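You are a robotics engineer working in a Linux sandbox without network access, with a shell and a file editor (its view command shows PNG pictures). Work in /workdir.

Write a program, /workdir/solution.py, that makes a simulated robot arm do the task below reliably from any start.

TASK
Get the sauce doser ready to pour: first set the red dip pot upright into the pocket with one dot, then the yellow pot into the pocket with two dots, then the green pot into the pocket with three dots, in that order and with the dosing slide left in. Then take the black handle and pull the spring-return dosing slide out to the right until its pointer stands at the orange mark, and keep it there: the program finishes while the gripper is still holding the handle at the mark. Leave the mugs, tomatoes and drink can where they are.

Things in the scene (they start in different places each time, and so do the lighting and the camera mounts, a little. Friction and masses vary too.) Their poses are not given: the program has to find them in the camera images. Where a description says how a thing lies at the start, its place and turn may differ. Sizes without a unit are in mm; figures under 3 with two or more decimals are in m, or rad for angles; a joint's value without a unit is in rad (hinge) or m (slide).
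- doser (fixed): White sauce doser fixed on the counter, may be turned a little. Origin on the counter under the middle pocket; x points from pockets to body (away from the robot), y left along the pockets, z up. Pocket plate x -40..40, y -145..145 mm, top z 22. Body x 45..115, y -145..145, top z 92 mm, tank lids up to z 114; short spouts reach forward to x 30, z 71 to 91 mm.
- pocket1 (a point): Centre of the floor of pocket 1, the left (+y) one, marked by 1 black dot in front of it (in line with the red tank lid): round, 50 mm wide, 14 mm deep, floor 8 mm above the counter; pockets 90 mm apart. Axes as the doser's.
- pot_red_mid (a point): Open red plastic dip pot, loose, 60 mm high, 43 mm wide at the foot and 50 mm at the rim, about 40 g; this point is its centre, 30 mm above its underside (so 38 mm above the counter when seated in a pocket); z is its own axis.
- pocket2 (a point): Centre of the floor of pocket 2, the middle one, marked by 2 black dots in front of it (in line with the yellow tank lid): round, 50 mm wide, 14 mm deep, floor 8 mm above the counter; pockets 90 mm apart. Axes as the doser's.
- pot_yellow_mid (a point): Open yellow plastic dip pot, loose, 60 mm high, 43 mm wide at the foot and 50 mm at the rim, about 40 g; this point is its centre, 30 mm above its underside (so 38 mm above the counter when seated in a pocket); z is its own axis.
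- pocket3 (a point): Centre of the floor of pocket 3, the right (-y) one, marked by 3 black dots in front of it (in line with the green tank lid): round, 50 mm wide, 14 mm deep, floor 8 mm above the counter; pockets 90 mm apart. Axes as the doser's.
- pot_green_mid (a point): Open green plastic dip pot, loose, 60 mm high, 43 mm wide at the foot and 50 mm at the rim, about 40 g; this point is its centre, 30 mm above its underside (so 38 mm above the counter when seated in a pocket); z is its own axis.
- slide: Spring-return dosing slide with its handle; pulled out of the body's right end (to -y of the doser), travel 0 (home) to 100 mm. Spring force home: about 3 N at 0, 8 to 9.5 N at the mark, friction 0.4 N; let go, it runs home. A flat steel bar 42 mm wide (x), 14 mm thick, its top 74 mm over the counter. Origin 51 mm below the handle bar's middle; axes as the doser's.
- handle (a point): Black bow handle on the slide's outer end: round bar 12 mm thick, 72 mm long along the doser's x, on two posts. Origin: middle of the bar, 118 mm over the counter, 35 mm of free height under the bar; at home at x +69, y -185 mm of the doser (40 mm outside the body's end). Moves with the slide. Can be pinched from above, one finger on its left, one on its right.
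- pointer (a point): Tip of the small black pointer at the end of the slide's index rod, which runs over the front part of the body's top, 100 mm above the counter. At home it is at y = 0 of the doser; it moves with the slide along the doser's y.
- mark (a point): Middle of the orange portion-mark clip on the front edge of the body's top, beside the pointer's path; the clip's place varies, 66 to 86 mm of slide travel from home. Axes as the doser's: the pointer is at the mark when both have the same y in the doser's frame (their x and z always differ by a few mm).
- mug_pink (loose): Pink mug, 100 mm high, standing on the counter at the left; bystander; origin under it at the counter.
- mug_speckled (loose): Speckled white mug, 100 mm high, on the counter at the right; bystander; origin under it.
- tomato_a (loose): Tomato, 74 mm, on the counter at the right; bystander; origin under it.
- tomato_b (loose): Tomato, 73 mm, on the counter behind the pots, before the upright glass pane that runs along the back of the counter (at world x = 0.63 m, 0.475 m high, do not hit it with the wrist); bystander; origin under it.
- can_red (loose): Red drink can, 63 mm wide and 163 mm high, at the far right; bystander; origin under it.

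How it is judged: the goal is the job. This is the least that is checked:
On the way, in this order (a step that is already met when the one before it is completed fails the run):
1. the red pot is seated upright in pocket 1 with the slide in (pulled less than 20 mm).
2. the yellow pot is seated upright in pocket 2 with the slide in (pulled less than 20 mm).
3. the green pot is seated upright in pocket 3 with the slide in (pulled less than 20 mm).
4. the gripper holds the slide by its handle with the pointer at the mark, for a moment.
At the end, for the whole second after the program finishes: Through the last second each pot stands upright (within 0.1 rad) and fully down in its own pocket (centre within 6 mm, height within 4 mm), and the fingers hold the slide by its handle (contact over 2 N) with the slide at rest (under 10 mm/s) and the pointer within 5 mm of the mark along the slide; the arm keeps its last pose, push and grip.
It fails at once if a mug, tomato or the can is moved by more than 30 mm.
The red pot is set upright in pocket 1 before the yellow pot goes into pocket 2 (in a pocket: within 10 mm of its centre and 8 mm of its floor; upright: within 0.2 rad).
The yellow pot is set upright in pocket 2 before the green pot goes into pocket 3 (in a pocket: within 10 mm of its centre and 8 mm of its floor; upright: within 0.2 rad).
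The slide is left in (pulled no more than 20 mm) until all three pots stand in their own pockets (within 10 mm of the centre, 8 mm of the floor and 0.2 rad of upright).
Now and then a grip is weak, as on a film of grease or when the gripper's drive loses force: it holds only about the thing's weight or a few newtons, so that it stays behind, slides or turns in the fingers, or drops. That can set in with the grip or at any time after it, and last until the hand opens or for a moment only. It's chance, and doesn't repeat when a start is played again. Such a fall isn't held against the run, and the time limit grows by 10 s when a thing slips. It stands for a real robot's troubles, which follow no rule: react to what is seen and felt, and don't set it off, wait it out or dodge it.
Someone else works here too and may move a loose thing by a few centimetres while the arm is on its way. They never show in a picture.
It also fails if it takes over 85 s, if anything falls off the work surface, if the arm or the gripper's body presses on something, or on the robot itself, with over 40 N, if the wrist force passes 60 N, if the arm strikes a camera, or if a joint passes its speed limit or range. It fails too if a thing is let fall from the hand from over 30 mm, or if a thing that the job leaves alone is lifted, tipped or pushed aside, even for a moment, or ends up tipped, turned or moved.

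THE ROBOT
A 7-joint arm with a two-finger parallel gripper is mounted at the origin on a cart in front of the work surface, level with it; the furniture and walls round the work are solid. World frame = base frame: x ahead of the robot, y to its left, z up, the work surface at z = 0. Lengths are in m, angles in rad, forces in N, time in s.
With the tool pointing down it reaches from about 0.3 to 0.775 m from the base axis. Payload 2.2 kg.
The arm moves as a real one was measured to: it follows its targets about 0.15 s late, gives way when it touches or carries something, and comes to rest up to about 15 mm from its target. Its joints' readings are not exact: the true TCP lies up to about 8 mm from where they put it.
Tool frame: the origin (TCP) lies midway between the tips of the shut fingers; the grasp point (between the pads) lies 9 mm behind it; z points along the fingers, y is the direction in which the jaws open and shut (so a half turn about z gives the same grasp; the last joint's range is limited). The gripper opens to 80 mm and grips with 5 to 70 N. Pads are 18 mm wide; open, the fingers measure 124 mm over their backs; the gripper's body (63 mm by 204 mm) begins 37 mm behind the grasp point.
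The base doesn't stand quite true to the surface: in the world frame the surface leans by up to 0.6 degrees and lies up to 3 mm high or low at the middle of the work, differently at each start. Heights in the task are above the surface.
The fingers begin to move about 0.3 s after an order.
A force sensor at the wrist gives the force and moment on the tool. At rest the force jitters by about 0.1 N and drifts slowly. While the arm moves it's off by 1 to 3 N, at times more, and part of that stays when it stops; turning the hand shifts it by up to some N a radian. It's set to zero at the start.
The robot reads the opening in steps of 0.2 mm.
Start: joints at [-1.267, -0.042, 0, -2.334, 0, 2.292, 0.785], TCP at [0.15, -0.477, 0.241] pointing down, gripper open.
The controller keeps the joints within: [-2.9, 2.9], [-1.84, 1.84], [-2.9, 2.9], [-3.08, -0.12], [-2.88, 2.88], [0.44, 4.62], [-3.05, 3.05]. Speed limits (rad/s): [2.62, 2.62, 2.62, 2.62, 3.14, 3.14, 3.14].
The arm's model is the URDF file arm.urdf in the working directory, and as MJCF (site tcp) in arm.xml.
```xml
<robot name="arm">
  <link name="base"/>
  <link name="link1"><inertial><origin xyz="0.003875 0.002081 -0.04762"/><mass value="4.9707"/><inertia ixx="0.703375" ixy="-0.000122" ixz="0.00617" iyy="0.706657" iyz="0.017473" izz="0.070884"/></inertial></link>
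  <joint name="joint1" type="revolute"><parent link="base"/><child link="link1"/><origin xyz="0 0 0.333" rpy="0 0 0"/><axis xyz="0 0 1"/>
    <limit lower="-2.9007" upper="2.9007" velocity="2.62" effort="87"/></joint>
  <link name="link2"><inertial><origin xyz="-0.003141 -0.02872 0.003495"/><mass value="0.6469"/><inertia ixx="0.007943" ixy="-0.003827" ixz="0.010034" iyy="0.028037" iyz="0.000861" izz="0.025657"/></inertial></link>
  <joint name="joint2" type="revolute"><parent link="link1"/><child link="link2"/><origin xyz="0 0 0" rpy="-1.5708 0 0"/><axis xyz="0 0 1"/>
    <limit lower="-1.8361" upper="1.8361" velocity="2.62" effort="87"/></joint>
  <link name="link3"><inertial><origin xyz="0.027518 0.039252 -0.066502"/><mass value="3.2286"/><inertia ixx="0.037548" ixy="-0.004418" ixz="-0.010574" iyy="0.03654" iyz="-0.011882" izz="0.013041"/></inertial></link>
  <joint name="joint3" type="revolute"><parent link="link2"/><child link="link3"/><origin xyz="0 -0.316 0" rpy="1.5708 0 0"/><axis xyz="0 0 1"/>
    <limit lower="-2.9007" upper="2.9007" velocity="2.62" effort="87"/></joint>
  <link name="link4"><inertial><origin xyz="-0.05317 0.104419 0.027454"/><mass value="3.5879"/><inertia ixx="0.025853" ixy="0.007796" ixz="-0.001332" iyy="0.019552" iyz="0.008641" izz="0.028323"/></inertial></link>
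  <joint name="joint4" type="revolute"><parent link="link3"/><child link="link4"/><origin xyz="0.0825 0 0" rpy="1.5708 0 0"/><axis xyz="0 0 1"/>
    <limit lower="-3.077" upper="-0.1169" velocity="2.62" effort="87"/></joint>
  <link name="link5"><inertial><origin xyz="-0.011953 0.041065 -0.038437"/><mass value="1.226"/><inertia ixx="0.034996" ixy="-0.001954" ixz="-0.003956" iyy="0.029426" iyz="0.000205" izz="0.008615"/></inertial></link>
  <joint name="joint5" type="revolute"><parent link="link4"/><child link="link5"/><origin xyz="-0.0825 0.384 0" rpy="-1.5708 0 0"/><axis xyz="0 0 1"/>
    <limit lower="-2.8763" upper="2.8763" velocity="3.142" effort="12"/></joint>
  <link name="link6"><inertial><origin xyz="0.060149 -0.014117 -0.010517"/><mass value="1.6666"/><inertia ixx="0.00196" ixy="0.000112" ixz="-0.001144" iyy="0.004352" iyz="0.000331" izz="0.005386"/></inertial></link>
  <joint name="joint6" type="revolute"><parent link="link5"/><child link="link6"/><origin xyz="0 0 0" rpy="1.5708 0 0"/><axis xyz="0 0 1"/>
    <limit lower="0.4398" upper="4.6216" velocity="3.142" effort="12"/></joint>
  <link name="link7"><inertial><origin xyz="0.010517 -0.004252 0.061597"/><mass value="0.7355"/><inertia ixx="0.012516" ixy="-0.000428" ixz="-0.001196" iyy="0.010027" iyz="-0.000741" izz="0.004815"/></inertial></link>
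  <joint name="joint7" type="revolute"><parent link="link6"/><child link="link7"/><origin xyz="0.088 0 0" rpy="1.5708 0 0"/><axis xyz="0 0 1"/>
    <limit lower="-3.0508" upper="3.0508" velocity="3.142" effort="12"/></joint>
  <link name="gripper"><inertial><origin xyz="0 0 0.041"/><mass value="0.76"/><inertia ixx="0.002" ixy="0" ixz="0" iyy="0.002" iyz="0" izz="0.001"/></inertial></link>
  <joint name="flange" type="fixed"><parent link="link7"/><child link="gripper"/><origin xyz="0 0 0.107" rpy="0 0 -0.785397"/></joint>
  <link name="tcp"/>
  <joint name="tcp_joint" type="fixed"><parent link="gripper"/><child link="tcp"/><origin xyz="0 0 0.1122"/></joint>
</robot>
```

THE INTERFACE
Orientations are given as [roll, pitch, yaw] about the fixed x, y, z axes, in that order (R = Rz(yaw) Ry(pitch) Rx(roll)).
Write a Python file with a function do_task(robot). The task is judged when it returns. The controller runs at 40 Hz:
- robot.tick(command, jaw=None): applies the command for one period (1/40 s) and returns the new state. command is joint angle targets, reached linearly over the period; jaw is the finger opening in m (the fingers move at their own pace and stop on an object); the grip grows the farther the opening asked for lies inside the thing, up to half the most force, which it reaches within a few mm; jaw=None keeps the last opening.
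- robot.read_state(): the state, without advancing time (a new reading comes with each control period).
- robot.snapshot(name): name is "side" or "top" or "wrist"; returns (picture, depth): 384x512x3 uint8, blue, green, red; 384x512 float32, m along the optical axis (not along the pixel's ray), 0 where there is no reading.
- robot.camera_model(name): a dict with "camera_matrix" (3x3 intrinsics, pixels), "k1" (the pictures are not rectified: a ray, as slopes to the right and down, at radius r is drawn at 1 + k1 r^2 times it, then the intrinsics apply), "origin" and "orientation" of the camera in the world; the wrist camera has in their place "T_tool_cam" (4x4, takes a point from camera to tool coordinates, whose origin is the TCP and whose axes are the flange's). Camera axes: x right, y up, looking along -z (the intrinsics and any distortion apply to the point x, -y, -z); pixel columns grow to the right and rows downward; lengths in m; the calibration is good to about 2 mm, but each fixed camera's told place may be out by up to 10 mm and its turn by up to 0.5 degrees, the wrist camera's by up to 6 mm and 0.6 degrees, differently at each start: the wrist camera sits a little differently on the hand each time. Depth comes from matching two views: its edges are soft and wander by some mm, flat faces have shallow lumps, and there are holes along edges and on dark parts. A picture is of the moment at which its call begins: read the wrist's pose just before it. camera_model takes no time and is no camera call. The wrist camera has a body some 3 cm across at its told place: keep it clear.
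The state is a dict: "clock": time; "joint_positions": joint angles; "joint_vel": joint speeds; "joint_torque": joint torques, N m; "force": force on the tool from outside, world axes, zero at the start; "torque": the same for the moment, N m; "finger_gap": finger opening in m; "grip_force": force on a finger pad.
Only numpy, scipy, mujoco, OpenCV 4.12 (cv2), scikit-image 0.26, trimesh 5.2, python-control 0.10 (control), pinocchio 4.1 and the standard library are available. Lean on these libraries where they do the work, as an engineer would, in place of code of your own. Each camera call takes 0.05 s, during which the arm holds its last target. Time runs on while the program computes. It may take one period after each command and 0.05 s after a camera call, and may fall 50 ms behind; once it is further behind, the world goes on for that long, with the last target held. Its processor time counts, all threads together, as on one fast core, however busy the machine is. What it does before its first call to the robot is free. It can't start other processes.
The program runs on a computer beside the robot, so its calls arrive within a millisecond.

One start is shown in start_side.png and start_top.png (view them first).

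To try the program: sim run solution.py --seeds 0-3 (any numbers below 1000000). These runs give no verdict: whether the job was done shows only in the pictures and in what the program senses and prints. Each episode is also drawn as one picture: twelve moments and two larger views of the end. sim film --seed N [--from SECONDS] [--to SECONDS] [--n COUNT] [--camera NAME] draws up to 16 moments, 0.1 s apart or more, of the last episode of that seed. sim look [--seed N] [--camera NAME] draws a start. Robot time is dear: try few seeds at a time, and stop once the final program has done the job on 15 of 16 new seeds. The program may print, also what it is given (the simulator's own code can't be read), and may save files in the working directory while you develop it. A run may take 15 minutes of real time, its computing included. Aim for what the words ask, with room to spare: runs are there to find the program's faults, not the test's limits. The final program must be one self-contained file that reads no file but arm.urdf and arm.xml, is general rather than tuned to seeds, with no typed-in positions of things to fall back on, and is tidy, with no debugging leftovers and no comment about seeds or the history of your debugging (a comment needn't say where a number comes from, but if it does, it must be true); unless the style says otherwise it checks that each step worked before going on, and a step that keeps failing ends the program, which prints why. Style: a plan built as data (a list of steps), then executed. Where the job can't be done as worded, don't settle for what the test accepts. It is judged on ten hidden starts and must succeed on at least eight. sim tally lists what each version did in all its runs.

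View /workdir/start_side.png

View /workdir/start_top.png

```bash
cd /workdir; ls -la; cat arm.xml; sim --help; nproc
```

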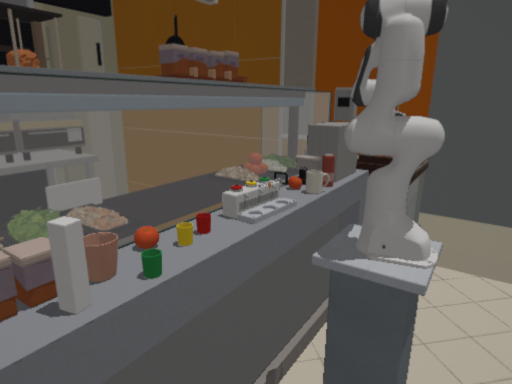

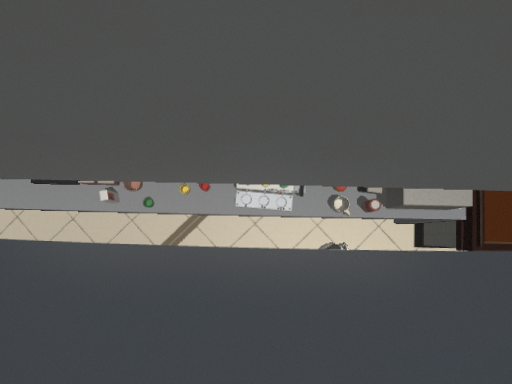

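```text
total 436
drwxr-xr-x  3 agent agent   4096 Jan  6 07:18 .
drwxr-xr-x 23 root  root    4096 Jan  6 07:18 ..
-rw-r--r--  1 agent agent   3568 Jan  1  1970 arm.urdf
-rw-r--r--  1 agent agent   2541 Jan  1  1970 arm.xml
drwxr-xr-x  2 agent agent   4096 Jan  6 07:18 pics
-rw-r--r--  1 agent agent 194954 Jan  1  1970 start_side.png
-rw-r--r--  1 agent agent 228482 Jan  1  1970 start_top.png
<mujoco model="arm">
  <compiler angle="radian" eulerseq="XYZ"/>
  <worldbody>
    <body name="link1" pos="0 0 0.333" euler="0 0 0">
      <joint name="joint1" axis="0 0 1" range="-2.9007 2.9007" armature="0.135"/>
      <inertial pos="0.003875 0.002081 -0.04762" mass="4.9707" fullinertia="0.703375 0.706657 0.070884 -0.000122 0.00617 0.017473"/>
      <body name="link2" pos="0 0 0" euler="-1.5708 0 0">
        <joint name="joint2" axis="0 0 1" range="-1.8361 1.8361" armature="0.271"/>
        <inertial pos="-0.003141 -0.02872 0.003495" mass="0.6469" fullinertia="0.007943 0.028037 0.025657 -0.003827 0.010034 0.000861"/>
        <body name="link3" pos="0 -0.316 0" euler="1.5708 0 0">
          <joint name="joint3" axis="0 0 1" range="-2.9007 2.9007" armature="0.0984"/>
          <inertial pos="0.027518 0.039252 -0.066502" mass="3.2286" fullinertia="0.037548 0.03654 0.013041 -0.004418 -0.010574 -0.011882"/>
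          <body name="link4" pos="0.0825 0 0" euler="1.5708 0 0">
            <joint name="joint4" axis="0 0 1" range="-3.077 -0.1169" armature="0.0771"/>
            <inertial pos="-0.05317 0.104419 0.027454" mass="3.5879" fullinertia="0.025853 0.019552 0.028323 0.007796 -0.001332 0.008641"/>
            <body name="link5" pos="-0.0825 0.384 0" euler="-1.5708 0 0">
              <joint name="joint5" axis="0 0 1" range="-2.8763 2.8763" armature="0.0378"/>
              <inertial pos="-0.011953 0.041065 -0.038437" mass="1.226" fullinertia="0.034996 0.029426 0.008615 -0.001954 -0.003956 0.000205"/>
              <body name="link6" pos="0 0 0" euler="1.5708 0 0">
                <joint name="joint6" axis="0 0 1" range="0.4398 4.6216" armature="0.0402"/>
                <inertial pos="0.060149 -0.014117 -0.010517" mass="1.6666" fullinertia="0.00196 0.004352 0.005386 0.000112 -0.001144 0.000331"/>
                <body name="link7" pos="0.088 0 0" euler="1.5708 0 0">
                  <joint name="joint7" axis="0 0 1" range="-3.0508 3.0508" armature="0.0228"/>
                  <inertial pos="0.010517 -0.004252 0.061597" mass="0.7355" fullinertia="0.012516 0.010027 0.004815 -0.000428 -0.001196 -0.000741"/>
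                  <body name="gripper" pos="0 0 0.107" euler="0 0 -0.785397">
                    <inertial pos="0 0 0.041" mass="0.76" diaginertia="0.002 0.002 0.001"/>
                    <site name="tcp" pos="0 0 0.1122"/>
                  </body>
                </body>
              </body>
            </body>
          </body>
        </body>
      </body>
    </body>
  </worldbody>
</mujoco>usage: sim [-h] {run,look,film,tally} ...

positional arguments:
  {run,look,film,tally}

options:
  -h, --help            show this help message and exit
4
```

```bash
cd /workdir; for c in run look film tally; do sim $c --help; done; ls pics
cat > probe.py <<'E'
import numpy as np, pickle, time
def do_task(robot):
    s=robot.read_state(); print(s)
    d={}
    for n in ("side","top","wrist"):
        print(n,robot.camera_model(n))
        d[n]=(robot.snapshot(n),robot.camera_model(n))
    d['s']=s
    pickle.dump(d,open('data/p_%d.pkl'%(time.time()*1000),'wb'))
E
mkdir -p data; sim run probe.py --seeds 0-3; ls data pics
```

```text
usage: sim run [-h] [--seeds SEEDS] [--film] program

positional arguments:
  program

options:
  -h, --help     show this help message and exit
  --seeds SEEDS
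  --film
usage: sim look [-h] [--seed SEED] [--camera CAMERA]

options:
  -h, --help       show this help message and exit
  --seed SEED
  --camera CAMERA
usage: sim film [-h] [--seed SEED] [--from START] [--to STOP] [--n N]
                [--camera CAMERA]

options:
  -h, --help       show this help message and exit
  --seed SEED
  --from START
  --to STOP
  --n N
  --camera CAMERA
usage: sim tally [-h] [program]

positional arguments:
  program

options:
  -h, --help  show this help message and exit
seed 0: ran (1.45 s)
  peaks (forces smoothed over 0.04 s; joint_speed as a share of its limit): {'wrist_N': 0.06, 'joint_speed': 0.0}
  printed:
    {'clock': 0.0, 'joint_positions': array([-1.26711601e+00, -3.64429297e-02,  1.30678586e-04, -2.33352455e+00,
           -5.77771392e-06,  2.29243543e+00,  7.85430303e-01]), 'joint_vel': array([-0.00364534, -0.0013736 , -0.00277368,  0.00018053,  0.00189728,
            0.00538733,  0.00050196]), 'joint_torque': array([ -0.04735058, -27.78463823,  -0.08055611,  21.5025978 ,
             0.46777169,   2.48302522,  -0.06753723]), 'force': array([0., 0., 0.]), 'torque': array([-0.00209853, -0.00135741, -0.00315653]), 'grip_force': 0.0, 'finger_gap': 0.080524}
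    side {'camera_matrix': array([[346.10664967,   0.        , 256.47661182],
           [  0.        , 346.10664967, 188.8054199 ],
           [  0.        ,   0.        ,   1.        ]]), 'k1': -0.0064949625000073645, 'origin': array([-0.24359286,  1.00068774,  0.43795028]), 'orientation': array([ 1.30676152,  0.01694117, -2.54312614])}
    top {'camera_matrix': array([[472.44037318,   0.        , 255.12646079],
           [  0.        , 472.44037318, 194.11381241],
           [  0.        ,   0.        ,   1.        ]]), 'k1': -0.15869198339094576, 'origin': array([ 0.28813793, -0.04455733,  2.42201887]), 'orientation': array([ 0.09360294,  0.00476211, -1.57097241])}
    wrist {'camera_matrix': array([[347.27503366,   0.        , 259.51469398],
           [  0.        , 347.27503366, 192.89734908],
           [  0.        ,   0.        ,   1.        ]]), 'k1': 0.015601953272390747, 'T_tool_cam': array([[-1.50060185e-03,  9.45023355e-01,  3.26999399e-01,
             7.08099550e-02],
           [ 9.99998841e-01,  1.50177083e-03,  2.48904452e-04,
            -1.28645261e-02],
           [-2.55857637e-04,  3.26999393e-01, -9.45024514e-01,
            -9.15374308e-02],
           [ 0.00000000e+00,  0.00000000e+00,  0.00000000e+00,
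             1.00000000e+00]])}
seed 1: ran (1.45 s)
  peaks (forces smoothed over 0.04 s; joint_speed as a share of its limit): {'wrist_N': 0.06, 'joint_speed': 0.0}
  printed:
    {'clock': 0.0, 'joint_positions': array([-1.26709642e+00, -3.64314585e-02,  1.03636029e-04, -2.33354572e+00,
           -1.04256442e-06,  2.29248600e+00,  7.85392000e-01]), 'joint_vel': array([-0.00311473, -0.00013767,  0.0039335 ,  0.00371994,  0.00262566,
            0.00211007,  0.00105825]), 'joint_torque': array([  0.21584973, -27.85240164,   0.19063855,  21.47337909,
             0.4687601 ,   2.47873286,  -0.0676538 ]), 'force': array([0., 0., 0.]), 'torque': array([ 0.00311489, -0.00712673,  0.00210852]), 'grip_force': 0.0, 'finger_gap': 0.080524}
    side {'camera_matrix': array([[346.10664967,   0.        , 256.47661182],
           [  0.        , 346.10664967, 188.8054199 ],
           [  0.        ,   0.        ,   1.        ]]), 'k1': -0.0064949625000073645, 'origin': array([-0.22219792,  1.00793437,  0.45823328]), 'orientation': array([ 1.28688918e+00, -1.33061414e-03, -2.56200549e+00])}
    top {'camera_matrix': array([[472.44037318,   0.        , 255.12646079],
           [  0.        , 472.44037318, 194.11381241],
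           [  0.        ,   0.        ,   1.        ]]), 'k1': -0.15869198339094576, 'origin': array([ 0.30252312, -0.03893608,  2.41313855]), 'orientation': array([ 7.18264342e-02,  1.31408775e-03, -1.58993549e+00])}
    wrist {'camera_matrix': array([[347.27503366,   0.        , 259.51469398],
           [  0.        , 347.27503366, 192.89734908],
           [  0.        ,   0.        ,   1.        ]]), 'k1': 0.015601953272390747, 'T_tool_cam': array([[-1.50060185e-03,  9.45023355e-01,  3.26999399e-01,
             7.08113326e-02],
           [ 9.99998841e-01,  1.50177083e-03,  2.48904452e-04,
            -1.28684335e-02],
           [-2.55857637e-04,  3.26999393e-01, -9.45024514e-01,
            -9.15490390e-02],
           [ 0.00000000e+00,  0.00000000e+00,  0.00000000e+00,
             1.00000000e+00]])}
seed 2: ran (1.45 s)
  peaks (forces smoothed over 0.04 s; joint_speed as a share of its limit): {'wrist_N': 0.05, 'joint_speed': 0.0}
  printed:
    {'clock': 0.0, 'joint_positions': array([-1.26707057e+00, -3.64230955e-02,  1.16122016e-04, -2.33352604e+00,
           -2.12587299e-05,  2.29250242e+00,  7.85404833e-01]), 'joint_vel': array([ 0.00228771,  0.00163267,  0.00216994, -0.00216726,  0.00172112,
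            0.00111412,  0.0004805 ]), 'joint_torque': array([ -0.10924409, -27.76774985,  -0.15037994,  21.51018808,
             0.47069308,   2.48492697,  -0.07466624]), 'force': array([0., 0., 0.]), 'torque': array([ 0.00078448,  0.00409266, -0.00222902]), 'grip_force': 0.0, 'finger_gap': 0.080524}
    side {'camera_matrix': array([[346.10664967,   0.        , 256.47661182],
           [  0.        , 346.10664967, 188.8054199 ],
           [  0.        ,   0.        ,   1.        ]]), 'k1': -0.0064949625000073645, 'origin': array([-0.22058057,  1.00196527,  0.45421409]), 'orientation': array([ 1.30081691,  0.03331384, -2.5344107 ])}
    top {'camera_matrix': array([[472.44037318,   0.        , 255.12646079],
           [  0.        , 472.44037318, 194.11381241],
           [  0.        ,   0.        ,   1.        ]]), 'k1': -0.15869198339094576, 'origin': array([ 0.26802189, -0.06665661,  2.44386698]), 'orientation': array([ 0.09656734,  0.01327724, -1.60075813])}
    wrist {'camera_matrix': array([[347.27503366,   0.        , 259.51469398],
           [  0.        , 347.27503366, 192.89734908],
           [  0.        ,   0.        ,   1.        ]]), 'k1': 0.015601953272390747, 'T_tool_cam': array([[-1.50060185e-03,  9.45023355e-01,  3.26999399e-01,
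             7.07965457e-02],
           [ 9.99998841e-01,  1.50177083e-03,  2.48904452e-04,
            -1.28736570e-02],
           [-2.55857637e-04,  3.26999393e-01, -9.45024514e-01,
            -9.15633830e-02],
           [ 0.00000000e+00,  0.00000000e+00,  0.00000000e+00,
             1.00000000e+00]])}
seed 3: ran (1.45 s)
  peaks (forces smoothed over 0.04 s; joint_speed as a share of its limit): {'wrist_N': 0.07, 'joint_speed': 0.0}
  printed:
    {'clock': 0.0, 'joint_positions': array([-1.26708921e+00, -3.64364871e-02,  9.67220192e-05, -2.33352863e+00,
            2.70947025e-05,  2.29247512e+00,  7.85411038e-01]), 'joint_vel': array([ 3.44463491e-04,  2.02511665e-03, -4.97764634e-04, -1.47091904e-03,
           -2.22995665e-05, -2.34672262e-03,  2.02805944e-04]), 'joint_torque': array([ -0.27296491, -27.90294386,  -0.32236502,  21.43376978,
             0.47021975,   2.47771191,  -0.06597919]), 'force': array([0., 0., 0.]), 'torque': array([-0.0020731 , -0.00288198, -0.00440705]), 'grip_force': 0.0, 'finger_gap': 0.080524}
    side {'camera_matrix': array([[346.10664967,   0.        , 256.47661182],
           [  0.        , 346.10664967, 188.8054199 ],
           [  0.        ,   0.        ,   1.        ]]), 'k1': -0.0064949625000073645, 'origin': array([-0.24853034,  1.00315278,  0.43946438]), 'orientation': array([ 1.30586282, -0.02023037, -2.51387145])}
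    top {'camera_matrix': array([[472.44037318,   0.        , 255.12646079],
           [  0.        , 472.44037318, 194.11381241],
           [  0.        ,   0.        ,   1.        ]]), 'k1': -0.15869198339094576, 'origin': array([ 0.26291068, -0.05689011,  2.43442559]), 'orientation': array([ 0.09401984,  0.00165529, -1.58311368])}
    wrist {'camera_matrix': array([[347.27503366,   0.        , 259.51469398],
           [  0.        , 347.27503366, 192.89734908],
           [  0.        ,   0.        ,   1.        ]]), 'k1': 0.015601953272390747, 'T_tool_cam': array([[-1.50060185e-03,  9.45023355e-01,  3.26999399e-01,
             7.08061316e-02],
           [ 9.99998841e-01,  1.50177083e-03,  2.48904452e-04,
            -1.28672349e-02],
           [-2.55857637e-04,  3.26999393e-01, -9.45024514e-01,
            -9.15449948e-02],
           [ 0.00000000e+00,  0.00000000e+00,  0.00000000e+00,
             1.00000000e+00]])}
4 run
data:
p_1799219905786.pkl
p_1799219905840.pkl
p_1799219905959.pkl
p_1799219906648.pkl

pics:
```

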